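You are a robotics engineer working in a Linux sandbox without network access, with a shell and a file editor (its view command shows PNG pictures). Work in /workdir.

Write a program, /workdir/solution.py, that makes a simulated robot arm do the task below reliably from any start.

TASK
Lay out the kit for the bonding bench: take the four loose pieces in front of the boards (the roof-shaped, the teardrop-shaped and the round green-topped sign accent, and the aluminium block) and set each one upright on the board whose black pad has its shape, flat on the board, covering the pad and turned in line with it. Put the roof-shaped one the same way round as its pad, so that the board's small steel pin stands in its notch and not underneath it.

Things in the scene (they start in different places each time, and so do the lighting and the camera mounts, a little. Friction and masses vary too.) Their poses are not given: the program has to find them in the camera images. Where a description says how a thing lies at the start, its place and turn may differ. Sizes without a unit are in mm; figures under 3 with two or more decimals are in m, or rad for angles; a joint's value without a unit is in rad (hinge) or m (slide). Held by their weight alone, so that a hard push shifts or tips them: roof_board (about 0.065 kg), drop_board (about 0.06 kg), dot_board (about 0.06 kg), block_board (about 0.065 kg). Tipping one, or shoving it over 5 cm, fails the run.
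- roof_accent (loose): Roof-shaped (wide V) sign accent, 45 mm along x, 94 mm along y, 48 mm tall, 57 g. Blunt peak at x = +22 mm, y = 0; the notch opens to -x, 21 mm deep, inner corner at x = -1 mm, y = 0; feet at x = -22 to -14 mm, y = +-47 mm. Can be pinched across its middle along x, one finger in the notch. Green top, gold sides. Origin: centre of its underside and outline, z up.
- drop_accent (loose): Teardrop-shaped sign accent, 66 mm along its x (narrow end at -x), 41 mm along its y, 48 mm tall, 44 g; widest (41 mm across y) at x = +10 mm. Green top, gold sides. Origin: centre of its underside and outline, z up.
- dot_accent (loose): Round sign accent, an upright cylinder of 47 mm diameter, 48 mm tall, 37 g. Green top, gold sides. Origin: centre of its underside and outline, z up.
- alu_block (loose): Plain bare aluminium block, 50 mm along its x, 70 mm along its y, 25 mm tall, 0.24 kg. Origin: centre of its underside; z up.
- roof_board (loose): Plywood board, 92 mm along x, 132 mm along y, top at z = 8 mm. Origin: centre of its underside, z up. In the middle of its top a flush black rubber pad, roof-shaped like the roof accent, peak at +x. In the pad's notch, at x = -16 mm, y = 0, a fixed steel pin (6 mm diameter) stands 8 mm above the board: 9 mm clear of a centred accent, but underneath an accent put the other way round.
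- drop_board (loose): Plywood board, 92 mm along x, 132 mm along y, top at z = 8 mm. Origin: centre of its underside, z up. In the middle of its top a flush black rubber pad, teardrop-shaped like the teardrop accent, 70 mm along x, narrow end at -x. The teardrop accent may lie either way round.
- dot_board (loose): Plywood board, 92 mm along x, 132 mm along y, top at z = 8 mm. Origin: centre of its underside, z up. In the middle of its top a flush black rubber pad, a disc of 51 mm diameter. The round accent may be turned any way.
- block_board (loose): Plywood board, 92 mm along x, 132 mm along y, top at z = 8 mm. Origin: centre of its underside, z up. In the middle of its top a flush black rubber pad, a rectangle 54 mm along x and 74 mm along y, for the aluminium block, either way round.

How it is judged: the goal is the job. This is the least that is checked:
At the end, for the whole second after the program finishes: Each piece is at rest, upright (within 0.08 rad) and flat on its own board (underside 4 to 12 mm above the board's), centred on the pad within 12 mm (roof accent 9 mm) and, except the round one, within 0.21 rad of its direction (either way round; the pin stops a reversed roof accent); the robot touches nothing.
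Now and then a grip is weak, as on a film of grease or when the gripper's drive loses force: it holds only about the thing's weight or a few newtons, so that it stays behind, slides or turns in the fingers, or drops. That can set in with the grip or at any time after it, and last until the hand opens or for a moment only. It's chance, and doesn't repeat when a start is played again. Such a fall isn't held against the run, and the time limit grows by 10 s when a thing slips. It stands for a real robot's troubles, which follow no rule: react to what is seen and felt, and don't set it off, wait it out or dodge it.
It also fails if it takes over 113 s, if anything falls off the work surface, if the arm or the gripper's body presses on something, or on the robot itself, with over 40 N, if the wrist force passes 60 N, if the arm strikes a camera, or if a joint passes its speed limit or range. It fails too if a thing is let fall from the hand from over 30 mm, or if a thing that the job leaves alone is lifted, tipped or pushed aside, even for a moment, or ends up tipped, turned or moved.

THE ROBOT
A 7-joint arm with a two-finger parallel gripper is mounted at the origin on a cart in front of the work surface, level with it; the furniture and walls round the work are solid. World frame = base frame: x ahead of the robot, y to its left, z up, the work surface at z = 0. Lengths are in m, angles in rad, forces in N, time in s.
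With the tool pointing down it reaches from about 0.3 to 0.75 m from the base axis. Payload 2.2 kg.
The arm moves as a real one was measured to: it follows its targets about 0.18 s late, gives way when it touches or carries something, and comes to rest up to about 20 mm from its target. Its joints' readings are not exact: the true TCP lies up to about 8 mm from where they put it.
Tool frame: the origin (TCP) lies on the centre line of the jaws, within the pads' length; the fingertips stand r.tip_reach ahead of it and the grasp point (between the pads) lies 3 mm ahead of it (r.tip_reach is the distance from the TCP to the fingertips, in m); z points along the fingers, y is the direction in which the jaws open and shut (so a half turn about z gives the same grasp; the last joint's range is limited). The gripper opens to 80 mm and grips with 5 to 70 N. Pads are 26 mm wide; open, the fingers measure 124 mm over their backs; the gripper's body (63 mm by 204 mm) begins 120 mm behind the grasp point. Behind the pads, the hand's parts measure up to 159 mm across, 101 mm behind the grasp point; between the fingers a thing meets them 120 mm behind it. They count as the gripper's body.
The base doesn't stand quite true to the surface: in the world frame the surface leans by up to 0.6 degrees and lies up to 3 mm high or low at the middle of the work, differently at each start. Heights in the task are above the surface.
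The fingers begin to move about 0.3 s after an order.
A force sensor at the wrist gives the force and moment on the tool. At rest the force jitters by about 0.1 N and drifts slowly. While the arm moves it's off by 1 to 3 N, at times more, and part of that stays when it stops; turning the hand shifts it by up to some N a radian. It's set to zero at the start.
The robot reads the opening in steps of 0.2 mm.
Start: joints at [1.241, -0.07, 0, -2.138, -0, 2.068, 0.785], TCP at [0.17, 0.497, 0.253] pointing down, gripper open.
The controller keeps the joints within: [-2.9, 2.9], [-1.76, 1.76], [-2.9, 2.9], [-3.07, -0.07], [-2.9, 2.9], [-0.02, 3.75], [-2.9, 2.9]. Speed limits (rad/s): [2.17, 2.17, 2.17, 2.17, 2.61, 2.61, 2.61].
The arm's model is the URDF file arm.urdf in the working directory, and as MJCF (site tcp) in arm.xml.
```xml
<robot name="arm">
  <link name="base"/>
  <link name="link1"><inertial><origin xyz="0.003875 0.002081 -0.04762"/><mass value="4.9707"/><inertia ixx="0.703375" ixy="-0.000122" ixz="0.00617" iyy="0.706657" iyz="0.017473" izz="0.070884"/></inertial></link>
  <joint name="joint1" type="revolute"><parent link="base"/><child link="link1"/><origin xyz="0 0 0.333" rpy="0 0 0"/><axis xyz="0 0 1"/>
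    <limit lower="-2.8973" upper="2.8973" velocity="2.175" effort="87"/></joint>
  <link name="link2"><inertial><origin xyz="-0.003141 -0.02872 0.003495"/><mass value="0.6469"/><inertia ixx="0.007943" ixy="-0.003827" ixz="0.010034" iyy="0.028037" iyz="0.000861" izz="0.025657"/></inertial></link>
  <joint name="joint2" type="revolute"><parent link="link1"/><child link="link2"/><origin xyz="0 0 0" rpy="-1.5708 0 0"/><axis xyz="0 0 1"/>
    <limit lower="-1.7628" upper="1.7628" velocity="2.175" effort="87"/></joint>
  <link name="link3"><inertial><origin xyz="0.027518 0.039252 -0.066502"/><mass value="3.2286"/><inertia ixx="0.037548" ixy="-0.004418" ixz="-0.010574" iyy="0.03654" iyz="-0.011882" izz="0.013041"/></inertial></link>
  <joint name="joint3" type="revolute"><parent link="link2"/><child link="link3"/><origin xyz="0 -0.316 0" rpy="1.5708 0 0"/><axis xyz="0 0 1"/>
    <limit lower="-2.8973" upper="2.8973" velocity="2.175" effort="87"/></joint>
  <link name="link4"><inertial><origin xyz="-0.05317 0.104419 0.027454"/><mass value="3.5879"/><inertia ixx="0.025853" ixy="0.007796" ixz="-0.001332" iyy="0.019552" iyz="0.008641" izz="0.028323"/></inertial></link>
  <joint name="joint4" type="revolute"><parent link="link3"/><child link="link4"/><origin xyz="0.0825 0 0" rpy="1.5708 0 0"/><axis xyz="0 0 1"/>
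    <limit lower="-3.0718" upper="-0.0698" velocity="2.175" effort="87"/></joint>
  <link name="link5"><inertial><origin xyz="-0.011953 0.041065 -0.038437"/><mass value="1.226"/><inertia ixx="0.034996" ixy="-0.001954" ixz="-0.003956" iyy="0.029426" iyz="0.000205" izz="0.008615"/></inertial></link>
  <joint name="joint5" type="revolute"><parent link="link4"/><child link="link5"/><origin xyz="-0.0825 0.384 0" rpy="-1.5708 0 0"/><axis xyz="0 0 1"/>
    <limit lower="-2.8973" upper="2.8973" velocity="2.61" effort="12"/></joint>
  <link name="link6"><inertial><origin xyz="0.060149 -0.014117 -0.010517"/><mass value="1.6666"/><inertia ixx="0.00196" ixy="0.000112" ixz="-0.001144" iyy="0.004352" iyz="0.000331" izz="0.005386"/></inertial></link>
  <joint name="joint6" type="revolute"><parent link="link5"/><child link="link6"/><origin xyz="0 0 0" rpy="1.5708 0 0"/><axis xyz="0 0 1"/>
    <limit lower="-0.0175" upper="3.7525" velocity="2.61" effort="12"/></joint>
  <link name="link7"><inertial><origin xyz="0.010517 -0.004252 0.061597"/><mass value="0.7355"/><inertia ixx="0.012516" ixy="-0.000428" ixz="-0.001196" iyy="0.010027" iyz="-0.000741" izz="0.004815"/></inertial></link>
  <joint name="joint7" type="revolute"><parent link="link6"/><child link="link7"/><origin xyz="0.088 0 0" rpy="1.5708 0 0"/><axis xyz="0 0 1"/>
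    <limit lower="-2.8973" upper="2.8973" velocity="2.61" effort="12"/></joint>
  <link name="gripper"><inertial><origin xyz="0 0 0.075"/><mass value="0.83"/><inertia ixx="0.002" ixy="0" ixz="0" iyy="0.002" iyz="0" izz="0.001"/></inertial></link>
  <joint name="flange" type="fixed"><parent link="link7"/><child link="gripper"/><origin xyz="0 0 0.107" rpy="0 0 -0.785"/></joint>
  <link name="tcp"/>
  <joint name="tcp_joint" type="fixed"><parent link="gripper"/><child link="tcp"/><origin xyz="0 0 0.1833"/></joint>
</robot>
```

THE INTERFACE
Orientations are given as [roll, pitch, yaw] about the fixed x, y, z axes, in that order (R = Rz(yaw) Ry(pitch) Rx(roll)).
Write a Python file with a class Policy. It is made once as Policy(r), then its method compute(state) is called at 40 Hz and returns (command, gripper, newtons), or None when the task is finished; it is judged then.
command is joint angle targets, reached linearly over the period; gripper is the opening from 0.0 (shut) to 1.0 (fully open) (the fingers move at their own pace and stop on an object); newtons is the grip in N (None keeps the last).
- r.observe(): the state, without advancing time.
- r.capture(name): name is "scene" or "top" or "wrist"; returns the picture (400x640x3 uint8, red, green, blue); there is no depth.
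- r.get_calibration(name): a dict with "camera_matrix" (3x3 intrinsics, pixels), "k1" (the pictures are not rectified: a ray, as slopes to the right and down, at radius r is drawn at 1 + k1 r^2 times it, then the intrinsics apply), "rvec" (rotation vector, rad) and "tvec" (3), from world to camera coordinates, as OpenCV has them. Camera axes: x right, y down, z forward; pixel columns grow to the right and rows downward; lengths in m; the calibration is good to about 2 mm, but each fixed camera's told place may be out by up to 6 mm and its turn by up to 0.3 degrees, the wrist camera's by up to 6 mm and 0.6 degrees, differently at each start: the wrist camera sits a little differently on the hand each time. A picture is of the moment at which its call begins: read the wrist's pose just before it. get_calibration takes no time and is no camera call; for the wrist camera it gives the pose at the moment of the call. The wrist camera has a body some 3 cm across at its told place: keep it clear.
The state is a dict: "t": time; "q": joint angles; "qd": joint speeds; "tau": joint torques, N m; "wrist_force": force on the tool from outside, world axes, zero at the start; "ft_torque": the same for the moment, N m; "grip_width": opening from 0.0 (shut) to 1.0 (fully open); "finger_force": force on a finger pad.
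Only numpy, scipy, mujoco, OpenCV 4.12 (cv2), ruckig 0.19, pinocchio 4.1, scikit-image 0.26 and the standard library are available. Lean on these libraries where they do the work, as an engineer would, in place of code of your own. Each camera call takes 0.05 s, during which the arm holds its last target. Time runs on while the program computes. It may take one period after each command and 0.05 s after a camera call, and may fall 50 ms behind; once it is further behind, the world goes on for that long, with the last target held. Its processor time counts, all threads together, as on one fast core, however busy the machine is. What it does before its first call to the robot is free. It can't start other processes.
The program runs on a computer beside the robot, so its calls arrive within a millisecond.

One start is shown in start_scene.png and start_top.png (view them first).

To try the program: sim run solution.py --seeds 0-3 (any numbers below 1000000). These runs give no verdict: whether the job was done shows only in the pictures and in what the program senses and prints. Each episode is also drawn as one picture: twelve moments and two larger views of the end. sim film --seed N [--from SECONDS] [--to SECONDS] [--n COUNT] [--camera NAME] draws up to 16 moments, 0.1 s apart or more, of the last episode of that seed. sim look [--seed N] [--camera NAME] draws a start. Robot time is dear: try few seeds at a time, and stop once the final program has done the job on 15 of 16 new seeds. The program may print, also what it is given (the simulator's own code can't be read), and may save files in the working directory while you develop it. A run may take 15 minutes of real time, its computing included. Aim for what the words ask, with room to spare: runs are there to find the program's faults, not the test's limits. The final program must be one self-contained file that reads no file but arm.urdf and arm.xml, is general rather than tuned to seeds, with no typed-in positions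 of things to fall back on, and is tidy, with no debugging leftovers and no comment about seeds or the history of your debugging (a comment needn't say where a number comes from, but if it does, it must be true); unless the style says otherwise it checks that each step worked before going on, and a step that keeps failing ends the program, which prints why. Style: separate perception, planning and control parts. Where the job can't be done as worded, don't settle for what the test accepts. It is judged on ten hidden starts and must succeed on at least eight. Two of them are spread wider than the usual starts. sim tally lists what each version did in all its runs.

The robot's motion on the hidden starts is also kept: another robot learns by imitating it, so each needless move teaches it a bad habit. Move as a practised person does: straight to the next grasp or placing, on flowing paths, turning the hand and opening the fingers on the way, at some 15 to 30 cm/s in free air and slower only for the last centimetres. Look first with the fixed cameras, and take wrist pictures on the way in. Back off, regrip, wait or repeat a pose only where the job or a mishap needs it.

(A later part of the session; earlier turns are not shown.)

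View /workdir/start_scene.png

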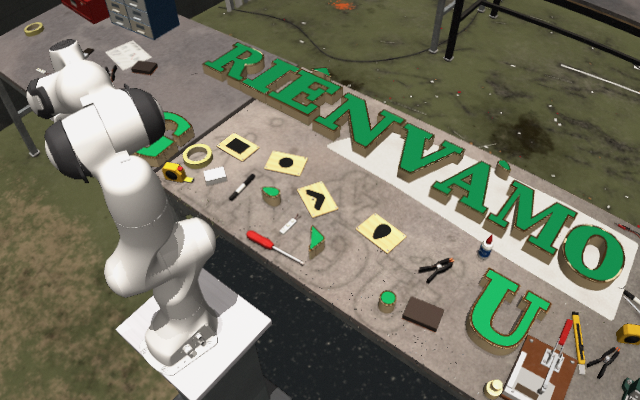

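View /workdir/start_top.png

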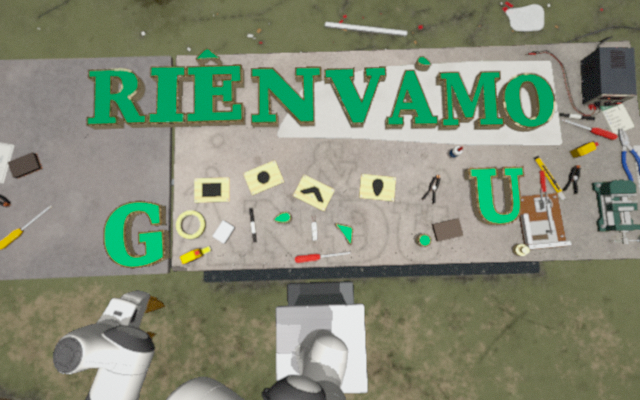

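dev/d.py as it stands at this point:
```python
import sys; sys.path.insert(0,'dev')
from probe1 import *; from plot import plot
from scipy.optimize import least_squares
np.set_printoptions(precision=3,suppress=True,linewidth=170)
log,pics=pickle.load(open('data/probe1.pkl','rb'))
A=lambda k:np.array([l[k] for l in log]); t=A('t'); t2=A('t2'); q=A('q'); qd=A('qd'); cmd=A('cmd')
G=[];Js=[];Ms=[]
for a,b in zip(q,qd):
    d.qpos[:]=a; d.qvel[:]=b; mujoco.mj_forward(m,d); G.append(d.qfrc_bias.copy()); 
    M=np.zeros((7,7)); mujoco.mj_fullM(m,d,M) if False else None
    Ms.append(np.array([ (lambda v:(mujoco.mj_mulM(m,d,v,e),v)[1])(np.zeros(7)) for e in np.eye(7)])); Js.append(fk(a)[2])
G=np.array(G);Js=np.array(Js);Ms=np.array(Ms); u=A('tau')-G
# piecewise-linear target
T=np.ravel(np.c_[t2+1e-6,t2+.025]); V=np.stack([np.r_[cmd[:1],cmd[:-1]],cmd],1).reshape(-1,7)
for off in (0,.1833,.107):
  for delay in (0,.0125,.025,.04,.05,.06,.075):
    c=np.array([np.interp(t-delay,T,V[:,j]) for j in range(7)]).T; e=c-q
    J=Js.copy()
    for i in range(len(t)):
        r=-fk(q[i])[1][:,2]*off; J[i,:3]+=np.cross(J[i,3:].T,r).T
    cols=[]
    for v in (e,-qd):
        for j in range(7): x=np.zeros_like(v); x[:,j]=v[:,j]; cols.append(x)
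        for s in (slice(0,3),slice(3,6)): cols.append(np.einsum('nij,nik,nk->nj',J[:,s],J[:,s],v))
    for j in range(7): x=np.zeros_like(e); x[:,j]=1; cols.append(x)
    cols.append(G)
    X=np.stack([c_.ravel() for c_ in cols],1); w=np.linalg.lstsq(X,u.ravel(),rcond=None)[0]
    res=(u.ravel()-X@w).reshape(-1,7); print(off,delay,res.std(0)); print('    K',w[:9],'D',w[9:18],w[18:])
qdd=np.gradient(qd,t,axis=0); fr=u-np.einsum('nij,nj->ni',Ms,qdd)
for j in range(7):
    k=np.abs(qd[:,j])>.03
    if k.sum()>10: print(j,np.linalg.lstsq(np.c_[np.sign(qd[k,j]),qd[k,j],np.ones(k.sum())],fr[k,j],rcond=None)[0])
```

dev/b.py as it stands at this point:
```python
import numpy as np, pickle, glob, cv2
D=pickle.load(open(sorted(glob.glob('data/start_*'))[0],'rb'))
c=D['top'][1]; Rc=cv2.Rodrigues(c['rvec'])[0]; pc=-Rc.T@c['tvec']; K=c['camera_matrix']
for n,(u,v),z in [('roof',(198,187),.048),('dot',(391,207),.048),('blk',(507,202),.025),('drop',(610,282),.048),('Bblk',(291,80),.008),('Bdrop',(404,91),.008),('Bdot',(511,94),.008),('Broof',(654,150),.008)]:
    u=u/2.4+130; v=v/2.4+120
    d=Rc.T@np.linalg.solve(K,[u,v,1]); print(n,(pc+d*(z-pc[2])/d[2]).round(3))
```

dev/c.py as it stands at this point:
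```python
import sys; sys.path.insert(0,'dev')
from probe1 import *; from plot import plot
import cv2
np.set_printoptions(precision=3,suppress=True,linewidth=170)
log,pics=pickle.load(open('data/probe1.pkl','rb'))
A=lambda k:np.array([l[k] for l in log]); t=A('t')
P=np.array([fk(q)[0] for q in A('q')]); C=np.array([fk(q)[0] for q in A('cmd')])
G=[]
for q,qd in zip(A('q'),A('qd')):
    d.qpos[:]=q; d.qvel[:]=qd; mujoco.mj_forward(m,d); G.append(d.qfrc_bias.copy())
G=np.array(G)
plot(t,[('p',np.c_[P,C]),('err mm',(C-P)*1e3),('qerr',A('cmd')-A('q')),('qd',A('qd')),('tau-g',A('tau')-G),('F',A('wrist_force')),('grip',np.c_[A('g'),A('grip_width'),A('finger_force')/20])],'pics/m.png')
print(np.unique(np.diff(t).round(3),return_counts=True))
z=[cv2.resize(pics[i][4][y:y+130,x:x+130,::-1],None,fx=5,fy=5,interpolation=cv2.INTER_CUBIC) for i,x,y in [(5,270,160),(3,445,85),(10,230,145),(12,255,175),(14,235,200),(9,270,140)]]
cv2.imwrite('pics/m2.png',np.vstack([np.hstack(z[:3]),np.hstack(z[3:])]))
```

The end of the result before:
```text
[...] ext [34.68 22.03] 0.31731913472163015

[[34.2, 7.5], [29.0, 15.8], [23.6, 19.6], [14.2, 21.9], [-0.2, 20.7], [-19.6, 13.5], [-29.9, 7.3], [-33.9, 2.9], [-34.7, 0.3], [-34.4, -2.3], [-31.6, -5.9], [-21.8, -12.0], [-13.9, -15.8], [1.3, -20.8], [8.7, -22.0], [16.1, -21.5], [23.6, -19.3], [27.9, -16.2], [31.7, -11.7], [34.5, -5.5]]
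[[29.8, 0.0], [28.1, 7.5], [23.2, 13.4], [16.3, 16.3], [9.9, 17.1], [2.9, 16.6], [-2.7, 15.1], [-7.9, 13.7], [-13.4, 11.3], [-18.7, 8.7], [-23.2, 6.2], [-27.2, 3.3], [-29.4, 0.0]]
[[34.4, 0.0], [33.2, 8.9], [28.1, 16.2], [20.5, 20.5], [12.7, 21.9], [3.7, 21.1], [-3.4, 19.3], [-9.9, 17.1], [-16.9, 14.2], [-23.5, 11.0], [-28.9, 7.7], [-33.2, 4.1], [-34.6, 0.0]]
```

```bash
cd /workdir; mkdir -p parts; cat > parts/10_head.py <<'E'
"""Lay four loose pieces on the boards whose pads have their shapes.

Perception  finds outlines in the top picture and refines them in wrist pictures.
Planning    chooses the order, the grasps and the carrying heights.
Control     streams jerk-limited moves through a model of the compliant arm.
Policy      picks, carries, places and checks each piece, and recovers from slips.

Units are m, rad, N and s.  Poses of things are 4x4 matrices.  A hand pose is
(x, y, z, yaw, pitch) of the TCP; at pitch 0 the fingers point straight down.
"""
from collections import deque
from dataclasses import dataclass
from itertools import combinations

import cv2
import mujoco
import numpy as np
import ruckig
from scipy.spatial.transform import Rotation

cv2.setNumThreads(1)

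MM = 1e-3
PERIOD = 0.025
CAPTURE_TIME = 0.05
MAX_OPENING = 80 * MM
PAD_HALF_WIDTH = 13 * MM
BOARD_TOP = 8 * MM
WORK_AREA = (0.25, 0.85, -0.60, 0.60)  # x and y bounds within which things are sought


class Failure(Exception):
    """The job cannot go on."""


# ------------------------------------------------------------------ geometry

def rigid(position=(0, 0, 0), rotation=np.eye(3)):
    pose = np.eye(4)
    pose[:3, :3], pose[:3, 3] = rotation, position
    return pose


def turn(vector):
    return cv2.Rodrigues(np.asarray(vector, float))[0]


def upright(position, yaw):
    return rigid(position, turn((0, 0, yaw)))


def hand_frame(hand):
    return rigid(hand[:3], turn((0, 0, hand[3])) @ turn((0, hand[4], 0)) @ np.diag([1., -1., -1.]))


def apply(pose, points):
    return points @ pose[:3, :3].T + pose[:3, 3]


def yaw_of(pose):
    return np.arctan2(pose[1, 0], pose[0, 0])


def tilt_of(pose):
    return np.arccos(np.clip(pose[2, 2], -1, 1))


def wrap(angle, period=2 * np.pi):
    return (angle + period / 2) % period - period / 2


def mirrored(half):
    """Counter-clockwise polygon from its y >= 0 half, given in mm from +x to -x."""
    half = np.array(half, float)
    return np.vstack([half, (half[half[:, 1] > 0] * (1, -1))[::-1]]) * MM


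def rectangle(along_x, along_y):
    return mirrored([(along_x / 2, along_y / 2), (-along_x / 2, along_y / 2)])


def disc(diameter):
    angles = np.linspace(0, 2 * np.pi, 48, endpoint=False)
    return np.c_[np.cos(angles), np.sin(angles)] * diameter / 2 * MM


def at_height(polygon, z):
    return np.c_[polygon, np.full(len(polygon), z)]


# -------------------------------------------------------------------- models

@dataclass(frozen=True)
class Cue:
    """A mix of log red, green and blue that falls by `step` or more across an edge."""
    mix: tuple
    step: float


GREEN = Cue((-1, 1, 0), 0.25)
RUBBER = Cue((-0.5, -0.5, 0), 0.25)
WOOD = Cue((0.75, 0.75, -1), 0.10)
METAL = Cue((0, 0, 1), 0.10)
FINGER = Cue((1.5, -1, -0.5), 0.15)


class Outline:
    """Points on a thing's visible edges, each with its outward normal and its cue."""

    def __init__(self, *parts):
        self.cues = [cue for _, _, cue in parts]
        self.points = np.vstack([points for points, _, _ in parts])
        self.normals = np.vstack([normals for _, normals, _ in parts])
        self.part = np.concatenate([np.full(len(p[0]), i) for i, p in enumerate(parts)])
        self.mix = np.array([cue.mix for cue in self.cues], np.float32)[self.part]
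        self.step = np.array([cue.step for cue in self.cues])[self.part]
        self.centre = np.array([0, 0, self.points[:, 2].mean()])


def rim(polygon, z, cue, spacing=3 * MM):
    """Outline part that runs round a level polygon."""
    sides = np.roll(polygon, -1, 0) - polygon
    lengths = np.linalg.norm(sides, axis=1)
    ends = np.cumsum(lengths)
    count = int(ends[-1] / spacing)
    along = (np.arange(count) + 0.5) * ends[-1] / count
    i = np.searchsorted(ends, along)
    tangents = sides[i] / lengths[i, None]
    points = polygon[i] + tangents * (along - ends[i] + lengths[i])[:, None]
    return at_height(points, z), at_height(tangents[:, ::-1] * (1, -1), 0), cue


@dataclass(frozen=True)
class Pinch:
    """A way to hold a piece, in the piece's frame."""
    centre: tuple  # midway between the pads
    yaw: float  # of the hand
    width: float
    opening: float  # on the way down
    penalty: float = 0.0  # in seconds


@dataclass(frozen=True, eq=False)
class Kind:
    """What is known beforehand about a piece and its board."""
    name: str
    footprint: np.ndarray
    height: float
    top: Outline
    board: Outline
    symmetry: int  # number of turns in which it looks the same; 0 for round
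    pinches: tuple
    tip_height: float  # of the fingertips above its underside when it is held
    grip: float


BOARD = rectangle(92, 132)
ROOF = mirrored([(22.5, 6.5), (-14, 47), (-20, 47), (-22.5, 31), (-1, 0)])
ROOF_FACE = mirrored([(19, 5), (-16.3, 43.2), (-17.9, 42.5), (-19, 33), (-17, 29)])
ROOF_PAD = mirrored([(24.4, 7.5), (-14, 49.5), (-21.5, 49), (-24.4, 31.5), (-3, 0)])
DROP_FACE = mirrored([(29.8, 0), (28.1, 7.5), (23.2, 13.4), (16.3, 16.3), (9.9, 17.1), (2.9, 16.6),
                      (-7.9, 13.7), (-18.7, 8.7), (-27.2, 3.3), (-29.6, 0)])
DROP_PAD = mirrored([(35, 0), (33.5, 9), (28.4, 16.4), (20.7, 20.7), (12.8, 22.1), (3.7, 21.3),
                     (-10, 17.3), (-23.7, 11.1), (-33.5, 4.1), (-35, 0)])
DROP = DROP_PAD * (66 / 70, 41 / 44.2)


def board_with(pad):
    return Outline(rim(BOARD, BOARD_TOP, WOOD, 5 * MM), rim(pad, BOARD_TOP, RUBBER))


def accent(name, footprint, face, pad, symmetry, pinches):
    return Kind(name, footprint, 48 * MM, Outline(rim(face, 48 * MM, GREEN, 2 * MM)),
                board_with(pad), symmetry, tuple(pinches), 18 * MM, 25.0)


KINDS = (
    accent("roof accent", ROOF, ROOF_FACE, ROOF_PAD, 1,
           [Pinch((6 * MM, 0), np.pi / 2, 32 * MM, 56 * MM)]),
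    accent("teardrop accent", DROP, DROP_FACE, DROP_PAD, 1,
           [Pinch((7 * MM, 0), 0, 41 * MM, 63 * MM)]),
    accent("round accent", disc(47), disc(39.4), disc(51), 0,
           [Pinch((0, 0), yaw, 47 * MM, 68 * MM) for yaw in np.arange(12) * np.pi / 12]),
    Kind("aluminium block", rectangle(50, 70), 25 * MM,
         Outline(rim(rectangle(50, 70), 25 * MM, METAL)), board_with(rectangle(54, 74)), 2,
         (Pinch((0, 0), np.pi / 2, 50 * MM, 70 * MM), Pinch((0, 0), 0, 70 * MM, 80 * MM, 6.0)),
         6 * MM, 40.0),
)

# A finger is a wedge: (distance behind its tip, thickness).
FINGER_PROFILE = np.array([(0, 0), (7.5, 4.6), (19.7, 10.7), (33.7, 18), (45.6, 23.5),
                           (71, 31.3), (105, 38), (135, 39.5)]) * MM


@dataclass(eq=False)
class Item:
    """A piece or a board, and where it is believed to be."""
    outline: Outline
    pose: np.ndarray
    sighted: bool = False  # the wrist camera has seen it there

    @property
    def position(self):
        return self.pose[:3, 3]


@dataclass(eq=False)
class Job:
    """One piece to be put on its board."""
    kind: Kind
    piece: Item
    board: Item
    done: bool = False
    tries: int = 0

E
cat > parts/20_perc.py <<'E'

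# ---------------------------------------------------------------- perception

def log_colour(rgb):
    return np.log(rgb + np.float32(6))


class View:
    """A picture, the pose of its camera, and a mask of what hides the scene in it."""

    def __init__(self, image, calibration, camera=None):
        self.image = image.astype(np.float32)
        self.matrix, self.k1 = calibration["camera_matrix"], calibration["k1"]
        self.camera = told_pose(calibration) if camera is None else camera
        self.hidden = np.zeros(image.shape[:2], np.uint8)

    def project(self, points):
        local = (points - self.camera[:3, 3]) @ self.camera[:3, :3]
        slopes = np.clip(local[..., :2] / np.maximum(local[..., 2:], 0.01), -1.6, 1.6)
        slopes = slopes * (1 + self.k1 * (slopes ** 2).sum(-1, keepdims=True))
        return slopes * self.matrix.diagonal()[:2] + self.matrix[:2, 2]

    def sample(self, pixels):
        return cv2.remap(self.image, pixels.astype(np.float32), None, cv2.INTER_LINEAR)

    def shows(self, pixels):
        u, v = np.moveaxis(np.rint(pixels).astype(int), -1, 0)
        rows, columns = self.hidden.shape
        inside = (u >= 3) & (u < columns - 3) & (v >= 3) & (v < rows - 3)
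        return inside & (self.hidden[v.clip(0, rows - 1), u.clip(0, columns - 1)] == 0)

    def hide(self, points, margin=3):
        """Mask the convex hull of some points."""
        hull = cv2.convexHull(np.rint(self.project(points)).astype(np.int32))
        cv2.fillConvexPoly(self.hidden, hull, 1)
        cv2.polylines(self.hidden, [hull], True, 1, 2 * margin)


def told_pose(calibration):
    return np.linalg.inv(rigid(np.ravel(calibration["tvec"]), turn(calibration["rvec"])))


def prism(kind, pose):
    return apply(pose, np.vstack([at_height(kind.footprint, 0), at_height(kind.footprint, kind.height)]))


class Plan:
    """A picture redrawn from above on a level plane; rows run along x, columns along y."""
    CELL = 2.5 * MM

    def __init__(self, view, area, z):
        self.origin, self.z = np.array(area[::2]), z
        x, y = np.meshgrid(np.arange(*area[:2], self.CELL), np.arange(*area[2:], self.CELL), indexing="ij")
        pixels = view.project(np.dstack([x, y, np.full_like(x, z)]))
        self.colour = log_colour(view.sample(pixels))
        self.shown = view.shows(pixels)
        self._edges = {}

    def cells(self, points):
        return (points[..., :2] - self.origin) / self.CELL

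    def edges(self, cue):
        """Outward edge directions, of about unit length where the cue has an edge."""
        if cue not in self._edges:
            value = cv2.GaussianBlur(self.colour @ np.float32(cue.mix), (0, 0), 0.7)
            fall = -np.dstack(np.gradient(value))
            length = np.sqrt((fall ** 2).sum(-1, keepdims=True) + (cue.step / 2) ** 2)
            self._edges[cue] = np.float32(fall / length * self.shown[..., None])
        return self._edges[cue]

    def match(self, outline, yaws, count=1):
        """The best distinct (score, pose) matches of an outline; a perfect score is 1."""
        field = np.dstack([self.edges(cue) for cue in outline.cues])
        half = int(np.linalg.norm(outline.points[:, :2], axis=1).max() / self.CELL) + 2
        scores = []
        for yaw in yaws:
            rotation = turn((0, 0, yaw))
            i, j = (np.rint(outline.points @ rotation.T / self.CELL)[:, :2].astype(int) + half).T
            template = np.zeros((2 * half + 1, 2 * half + 1, len(outline.cues), 2), np.float32)
            np.add.at(template, (i, j, outline.part), (outline.normals @ rotation.T)[:, :2] / len(i))
            scores.append(cv2.matchTemplate(field, template.reshape(*template.shape[:2], -1), cv2.TM_CCORR))
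        best, which = np.max(scores, 0), np.argmax(scores, 0)
        matches = []
        for _ in range(count):
            i, j = np.unravel_index(best.argmax(), best.shape)
            x, y = self.origin + (np.array([i, j]) + half) * self.CELL
            matches.append((best[i, j], upright((x, y, self.z - outline.centre[2]), yaws[which[i, j]])))
            cv2.circle(best, (int(j), int(i)), 14, -1, -1)
        return matches


def match_near(view, outline, pose, reach, yaws):
    """The best match of an outline within `reach` of a pose."""
    half = reach + np.linalg.norm(outline.points[:, :2], axis=1).max() + 3 * Plan.CELL
    x, y, z = pose[:3, 3]
    return Plan(view, (x - half, x + half, y - half, y + half), z + outline.centre[2]).match(outline, yaws)[0]


def edge_offsets(view, outline, pixels, normals, reach):
    """How far along each normal, in pixels, the picture has the edge, and whether it has one."""
    pitch = 0.5
    along = np.arange(-reach - 2, reach + 2 + pitch, pitch)
    colours = view.sample(pixels[:, None] + along[None, :, None] * normals[:, None])
    value = np.einsum("nsc,nc->ns", log_colour(colours), outline.mix)
    contrast = (value[:, :-8] - value[:, 8:]) / outline.step[:, None]
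    slope = np.linalg.norm(colours[:, 2:-6] - colours[:, 6:-2], axis=-1)
    along = along[4:-4]
    merit = slope * np.clip(contrast - 1, 0, 1) * np.exp(-0.5 * (along / reach) ** 2)
    rows, peak = np.arange(len(pixels)), merit[:, 1:-1].argmax(1) + 1
    before, at, after = slope[rows, peak - 1], slope[rows, peak], slope[rows, peak + 1]
    fraction = np.clip(0.5 * (after - before) / np.maximum(2 * at - before - after, 1e-3), -1, 1)
    return along[peak] + fraction * pitch, merit[rows, peak] > 2


@dataclass
class Fit:
    pose: np.ndarray
    seen: float  # share of the outline that is in plain view
    agreement: float  # share of that which lies on an edge in the picture

    @property
    def good(self):
        return self.seen > 0.2 and self.agreement > 0.65


def fit_outline(view, outline, pose, freedom, axes=np.eye(3), pivot=None, reaches=(6, 3, 2)):
    """Move an outline on to the picture's edges by robust Gauss-Newton steps.

    `freedom` is the prior spread of three shifts along and three turns about `axes`.
    """
    pivot = apply(pose, outline.centre) if pivot is None else pivot
    freedom, change = np.asarray(freedom), np.zeros(6)

    def moved():
        rotation = turn(axes @ (change * freedom)[3:])
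        return rigid(pivot + axes @ (change * freedom)[:3] - rotation @ pivot, rotation) @ pose

    for reach in reaches:
        current = moved()
        points = apply(current, outline.points)
        pixels = view.project(points)
        sight = points - view.camera[:3, 3]
        outward = outline.normals @ current[:3, :3].T
        gradient = np.stack([view.project(points + 1e-5 * axis) - pixels for axis in np.eye(3)], -1) / 1e-5
        tangents = np.einsum("nij,nj->ni", gradient, np.cross(outward, current[:3, 2]))
        normals = tangents[:, ::-1] * (1, -1) / (np.linalg.norm(tangents, axis=1, keepdims=True) + 1e-9)
        normals *= np.sign(np.einsum("ni,nij,nj->n", normals, gradient, outward))[:, None]
        offsets, found = edge_offsets(view, outline, pixels, normals, reach)
        shown = view.shows(pixels)
        pull = np.einsum("ni,nij->nj", normals, gradient)
        jacobian = np.c_[pull @ axes, np.cross(points - pivot, pull) @ axes] * freedom
        step = np.zeros(6)
        for scale in np.geomspace(reach, 0.5, 5):
            weights = (found & shown) / (1 + ((offsets - jacobian @ step) / scale) ** 2)
            weighted = jacobian.T * weights
            step = np.linalg.solve(weighted @ jacobian + np.eye(6), weighted @ offsets - change)
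        change += step
    agrees = found & shown & (np.abs(offsets - jacobian @ step) < 1)
    return Fit(moved(), shown.mean(), agrees.sum() / max(shown.sum(), 1))

E
python3 - <<'E'
import re
s=open('/workdir/parts/20_perc.py').read()
# edges carry their own tangents so that outlines need not be level
s=s.replace('''        sight = points - view.camera[:3, 3]
''','').replace('np.cross(outward, current[:3, 2])','outline.tangents @ current[:3, :3].T')
open('/workdir/parts/20_perc.py','w').write(s)
s=open('/workdir/parts/10_head.py').read()
s=s.replace('''each with its outward normal and its cue."""''','''each with its tangent, outward normal and cue."""''')
s=s.replace('''        self.cues = [cue for _, _, cue in parts]
        self.points = np.vstack([points for points, _, _ in parts])
        self.normals = np.vstack([normals for _, normals, _ in parts])
        self.part = np.concatenate([np.full(len(p[0]), i) for i, p in enumerate(parts)])
''','''        points, tangents, normals, self.cues = zip(*parts)
        self.points, self.tangents, self.normals = map(np.vstack, (points, tangents, normals))
        self.part = np.repeat(np.arange(len(parts)), [len(p) for p in points])
''')
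s=s.replace("return at_height(points, z), at_height(tangents[:, ::-1] * (1, -1), 0), cue","return at_height(points, z), at_height(tangents, 0), at_height(tangents[:, ::-1] * (1, -1), 0), cue")
open('/workdir/parts/10_head.py','w').write(s)
E
cat > parts/25_surv.py <<'E'

ON_SURFACE = (0.02, 0.02, 1e-6, 1e-6, 1e-6, 0.3)  # freedoms for fit_outline


def all_turns(symmetry, step=np.pi / 15):
    return np.arange(0, 2 * np.pi / symmetry - 1e-6, step) if symmetry else np.zeros(1)


def refined(view, outline, match):
    """A match fitted to the picture, as (merit, pose)."""
    score, pose = match
    fit = fit_outline(view, outline, pose, ON_SURFACE, reaches=(2, 2))
    return (score + fit.agreement) / 2, fit.pose


def allot(candidates, spacing, least=0.6):
    """Give each name its best (merit, name, pose) candidate, no two of them in one place."""
    chosen = {}
    for merit, name, pose in sorted(candidates, key=lambda c: -c[0]):
        free = all(np.linalg.norm(pose[:2, 3] - other[:2, 3]) > spacing for other in chosen.values())
        if merit > least and free and name not in chosen:
            chosen[name] = pose
    return chosen


def find_pieces(view, kinds):
    """Poses of the upright pieces in a picture, by name."""
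    plans = {height: Plan(view, WORK_AREA, height) for height in {kind.height for kind in kinds}}
    candidates = []
    for kind in kinds:
        for match in plans[kind.height].match(kind.top, all_turns(kind.symmetry), 3):
            merit, pose = refined(view, kind.top, match)
            candidates.append((merit, kind.name, pose))
    return allot(candidates, 0.035)


def find_boards(view):
    """Poses of the boards in a picture, by the name of the piece that belongs on each."""
    blank = Outline(rim(BOARD, BOARD_TOP, WOOD))
    candidates = []
    for _, place in Plan(view, WORK_AREA, BOARD_TOP).match(blank, all_turns(2), len(KINDS) + 3):
        place = fit_outline(view, blank, place, ON_SURFACE, reaches=(3, 2)).pose
        for kind in KINDS:
            for way in (0, np.pi)[:2 if kind.symmetry == 1 else 1]:
                match = match_near(view, kind.board, place, 3 * MM, [yaw_of(place) + way])
                merit, pose = refined(view, kind.board, match)
                candidates.append((merit, kind.name, pose))
    return allot(candidates, 0.07)

E
cat > dev/t_top.py <<'E'
import pickle,glob,time,sys
src=''.join(open(f'parts/{n}.py').read() for n in ('10_head','20_perc','25_surv')); exec(src)
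cal=pickle.load(open(sorted(glob.glob('data/start_*'))[0],'rb'))['top'][1]
_allot=allot
def allot(c,s,least=.6):
    r=_allot(c,s,least)
    for n,p in r.items():
        own=[m for m,nn,pp in c if pp is p][0]
        riv=max([m for m,nn,pp in c if pp is not p and (nn==n or np.linalg.norm(pp[:2,3]-p[:2,3])<s)])
        print(f'{n[:4]} {own:.2f}/{riv:.2f}',end=' ')
    return r
ims=[]
for f in sorted(glob.glob('looks/top_*')):
    im=cv2.imread(f); v=View(im[...,::-1],cal); t=time.process_time(); print(f[-7:-4],end=' ')
    P=find_pieces(v,KINDS); print('|',end=''); B=find_boards(v); print(f'{time.process_time()-t:.2f}')
    im=cv2.resize(im,None,fx=2,fy=2,interpolation=cv2.INTER_CUBIC)
    for k in KINDS:
        for D,o in ((P,k.top),(B,k.board)):
            if k.name in D:
                for u in v.project(apply(D[k.name],o.points)): im[int(u[1]*2+1),int(u[0]*2+1)]=(255,0,255)
    ims.append(im[260:580,330:980])
cv2.imwrite('pics/m.png',np.vstack([np.hstack(ims[i:i+3]) for i in range(3,18,3)]))
E
OMP_NUM_THREADS=1 python3 dev/t_top.py
```

View /workdir/pics/m.png

```text
100 roun 0.96/0.70 alum 0.94/0.63 tear 0.94/0.80 roof 0.89/0.80 |tear 0.88/0.73 roof 0.86/0.68 roun 0.84/0.69 alum 0.83/0.68 1.10
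101 roun 0.96/0.67 tear 0.94/0.79 alum 0.94/0.69 roof 0.90/0.75 |roun 0.89/0.72 roof 0.83/0.65 tear 0.83/0.72 alum 0.80/0.68 1.10
102 alum 0.95/0.54 roun 0.90/0.68 tear 0.86/0.71 roof 0.80/0.71 |roun 0.92/0.74 tear 0.90/0.74 roof 0.88/0.71 alum 0.84/0.72 1.09
103 tear 0.95/0.85 roun 0.93/0.72 roof 0.92/0.85 alum 0.91/0.60 |tear 0.90/0.72 roun 0.86/0.72 roof 0.85/0.67 alum 0.84/0.71 1.05
104 roun 0.98/0.73 tear 0.95/0.87 alum 0.95/0.63 roof 0.89/0.87 |roof 0.92/0.73 roun 0.92/0.76 tear 0.91/0.76 alum 0.88/0.74 1.07
105 roun 0.97/0.71 tear 0.95/0.81 alum 0.94/0.65 roof 0.90/0.77 |tear 0.90/0.74 roun 0.90/0.74 alum 0.87/0.74 roof 0.85/0.67 1.10
106 roun 0.97/0.71 tear 0.96/0.86 roof 0.94/0.86 alum 0.94/0.63 |tear 0.93/0.79 roof 0.92/0.76 roun 0.91/0.77 alum 0.85/0.75 1.09
107 roun 0.98/0.71 tear 0.95/0.77 alum 0.93/0.60 roof 0.91/0.77 |tear 0.91/0.74 roun 0.88/0.74 alum 0.85/0.73 roof 0.82/0.61 1.06
108 roun 0.97/0.69 alum 0.95/0.61 tear 0.95/0.81 roof 0.87/0.79 |tear 0.94/0.77 roof 0.91/0.73 roun 0.87/0.77 alum 0.84/0.72 1.04
109 roun 0.98/0.71 tear 0.97/0.84 alum 0.96/0.65 roof 0.93/0.84 |tear 0.93/0.75 roun 0.92/0.75 roof 0.91/0.73 alum 0.88/0.74 1.04
110 tear 0.95/0.84 roun 0.94/0.71 alum 0.94/0.67 roof 0.90/0.84 |tear 0.91/0.77 roof 0.90/0.72 roun 0.88/0.77 alum 0.88/0.75 0.99
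111 roun 0.98/0.71 tear 0.97/0.74 alum 0.95/0.56 roof 0.88/0.74 |roun 0.93/0.77 tear 0.92/0.77 alum 0.88/0.75 roof 0.88/0.75 1.03
112 tear 0.97/0.76 roun 0.95/0.74 alum 0.94/0.61 roof 0.91/0.74 |roof 0.88/0.74 tear 0.88/0.72 roun 0.87/0.74 alum 0.85/0.67 1.00
113 roun 0.91/0.68 alum 0.91/0.54 tear 0.87/0.83 roof 0.84/0.83 |tear 0.87/0.71 roun 0.87/0.71 roof 0.85/0.67 alum 0.84/0.71 1.01
114 roun 0.98/0.73 tear 0.97/0.81 alum 0.91/0.65 roof 0.88/0.81 |roof 0.88/0.69 tear 0.88/0.68 roun 0.86/0.69 alum 0.83/0.65 1.01
115 roun 0.98/0.69 tear 0.94/0.84 roof 0.91/0.84 alum 0.89/0.56 |tear 0.89/0.75 roof 0.89/0.71 alum 0.88/0.71 roun 0.82/0.75 1.03
116 roun 0.95/0.66 tear 0.92/0.79 alum 0.91/0.63 roof 0.89/0.79 |tear 0.89/0.72 roun 0.88/0.72 roof 0.88/0.72 alum 0.87/0.71 1.06
117 roun 0.96/0.67 alum 0.95/0.59 tear 0.93/0.80 roof 0.88/0.80 |tear 0.92/0.76 roun 0.90/0.76 alum 0.85/0.73 roof 0.81/0.67 1.02
118 roun 0.97/0.68 tear 0.94/0.79 alum 0.93/0.57 roof 0.93/0.77 |alum 0.87/0.74 tear 0.86/0.72 roun 0.86/0.74 roof 0.86/0.71 1.05
119 roun 0.96/0.69 tear 0.95/0.80 alum 0.93/0.54 roof 0.88/0.80 |roun 0.90/0.74 tear 0.90/0.74 roof 0.87/0.68 alum 0.84/0.71 1.07
120 roun 0.98/0.71 tear 0.97/0.82 alum 0.90/0.63 roof 0.90/0.82 |tear 0.89/0.73 roun 0.89/0.73 roof 0.87/0.70 alum 0.86/0.70 1.08
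121 alum 0.96/0.58 roun 0.94/0.65 roof 0.86/0.76 tear 0.86/0.76 |tear 0.89/0.71 roof 0.79/0.67 alum 0.78/0.68 roun 0.77/0.70 1.05
122 roun 0.94/0.73 alum 0.93/0.63 roof 0.92/0.82 tear 0.90/0.82 |roun 0.89/0.70 tear 0.89/0.70 roof 0.88/0.68 alum 0.87/0.69 1.04
123 roun 0.97/0.77 tear 0.95/0.81 alum 0.95/0.65 roof 0.91/0.81 |tear 0.92/0.77 alum 0.90/0.74 roun 0.89/0.77 roof 0.88/0.72 1.09
124 tear 0.96/0.77 roun 0.96/0.72 alum 0.95/0.55 roof 0.91/0.77 |roun 0.91/0.74 alum 0.87/0.73 roof 0.84/0.66 tear 0.81/0.74 1.06
125 roun 0.96/0.73 alum 0.94/0.59 tear 0.92/0.75 roof 0.86/0.75 |alum 0.89/0.69 roof 0.89/0.72 roun 0.88/0.72 tear 0.84/0.69 1.04
126 roun 0.98/0.71 tear 0.95/0.77 alum 0.95/0.56 roof 0.92/0.74 |tear 0.92/0.76 alum 0.90/0.74 roun 0.89/0.75 roof 0.89/0.73 1.03
127 roun 0.96/0.67 alum 0.94/0.58 tear 0.91/0.79 roof 0.85/0.73 |roun 0.91/0.75 tear 0.91/0.75 alum 0.90/0.73 roof 0.88/0.72 1.03
128 roun 0.97/0.68 tear 0.96/0.82 alum 0.95/0.56 roof 0.89/0.82 |tear 0.92/0.77 roun 0.90/0.77 roof 0.89/0.73 alum 0.87/0.75 1.05
129 roun 0.98/0.71 tear 0.97/0.82 alum 0.96/0.59 roof 0.91/0.82 |tear 0.93/0.75 roun 0.92/0.75 roof 0.92/0.75 alum 0.90/0.74 1.09
130 roun 0.97/0.73 tear 0.97/0.78 alum 0.92/0.57 roof 0.90/0.75 |tear 0.90/0.74 roun 0.87/0.74 roof 0.87/0.69 alum 0.85/0.73 1.07
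131 roun 0.98/0.69 tear 0.97/0.76 alum 0.94/0.65 roof 0.88/0.75 |tear 0.89/0.73 roun 0.88/0.74 alum 0.87/0.74 roof 0.83/0.61 1.10
132 tear 0.97/0.81 alum 0.96/0.60 roun 0.96/0.71 roof 0.89/0.81 |tear 0.90/0.74 alum 0.89/0.75 roof 0.86/0.73 roun 0.85/0.75 1.10
133 alum 0.95/0.66 tear 0.94/0.77 roun 0.92/0.74 roof 0.90/0.75 |tear 0.89/0.72 roun 0.89/0.72 roof 0.87/0.70 alum 0.83/0.66 1.01
134 tear 0.98/0.81 roun 0.96/0.73 alum 0.95/0.59 roof 0.88/0.81 |tear 0.93/0.76 alum 0.90/0.72 roun 0.89/0.76 roof 0.88/0.73 0.98
135 alum 0.94/0.57 roun 0.88/0.74 roof 0.85/0.84 tear 0.78/0.84 |roof 0.88/0.70 roun 0.86/0.71 alum 0.86/0.71 tear 0.82/0.71 1.02
136 roun 0.95/0.69 tear 0.93/0.80 alum 0.92/0.67 roof 0.90/0.80 |tear 0.86/0.66 roun 0.83/0.66 roof 0.83/0.63 alum 0.78/0.62 1.08
137 roun 0.98/0.73 tear 0.98/0.88 roof 0.92/0.88 alum 0.90/0.59 |tear 0.89/0.73 roof 0.86/0.67 alum 0.85/0.71 roun 0.84/0.73 1.05
138 roun 0.95/0.65 alum 0.94/0.50 tear 0.91/0.77 roof 0.85/0.77 |roun 0.89/0.71 tear 0.88/0.71 alum 0.88/0.70 roof 0.86/0.70 1.03
139 alum 0.95/0.58 tear 0.88/0.74 roun 0.88/0.69 roof 0.78/0.74 |tear 0.91/0.73 roun 0.89/0.73 roof 0.86/0.73 alum 0.84/0.69 1.00
```

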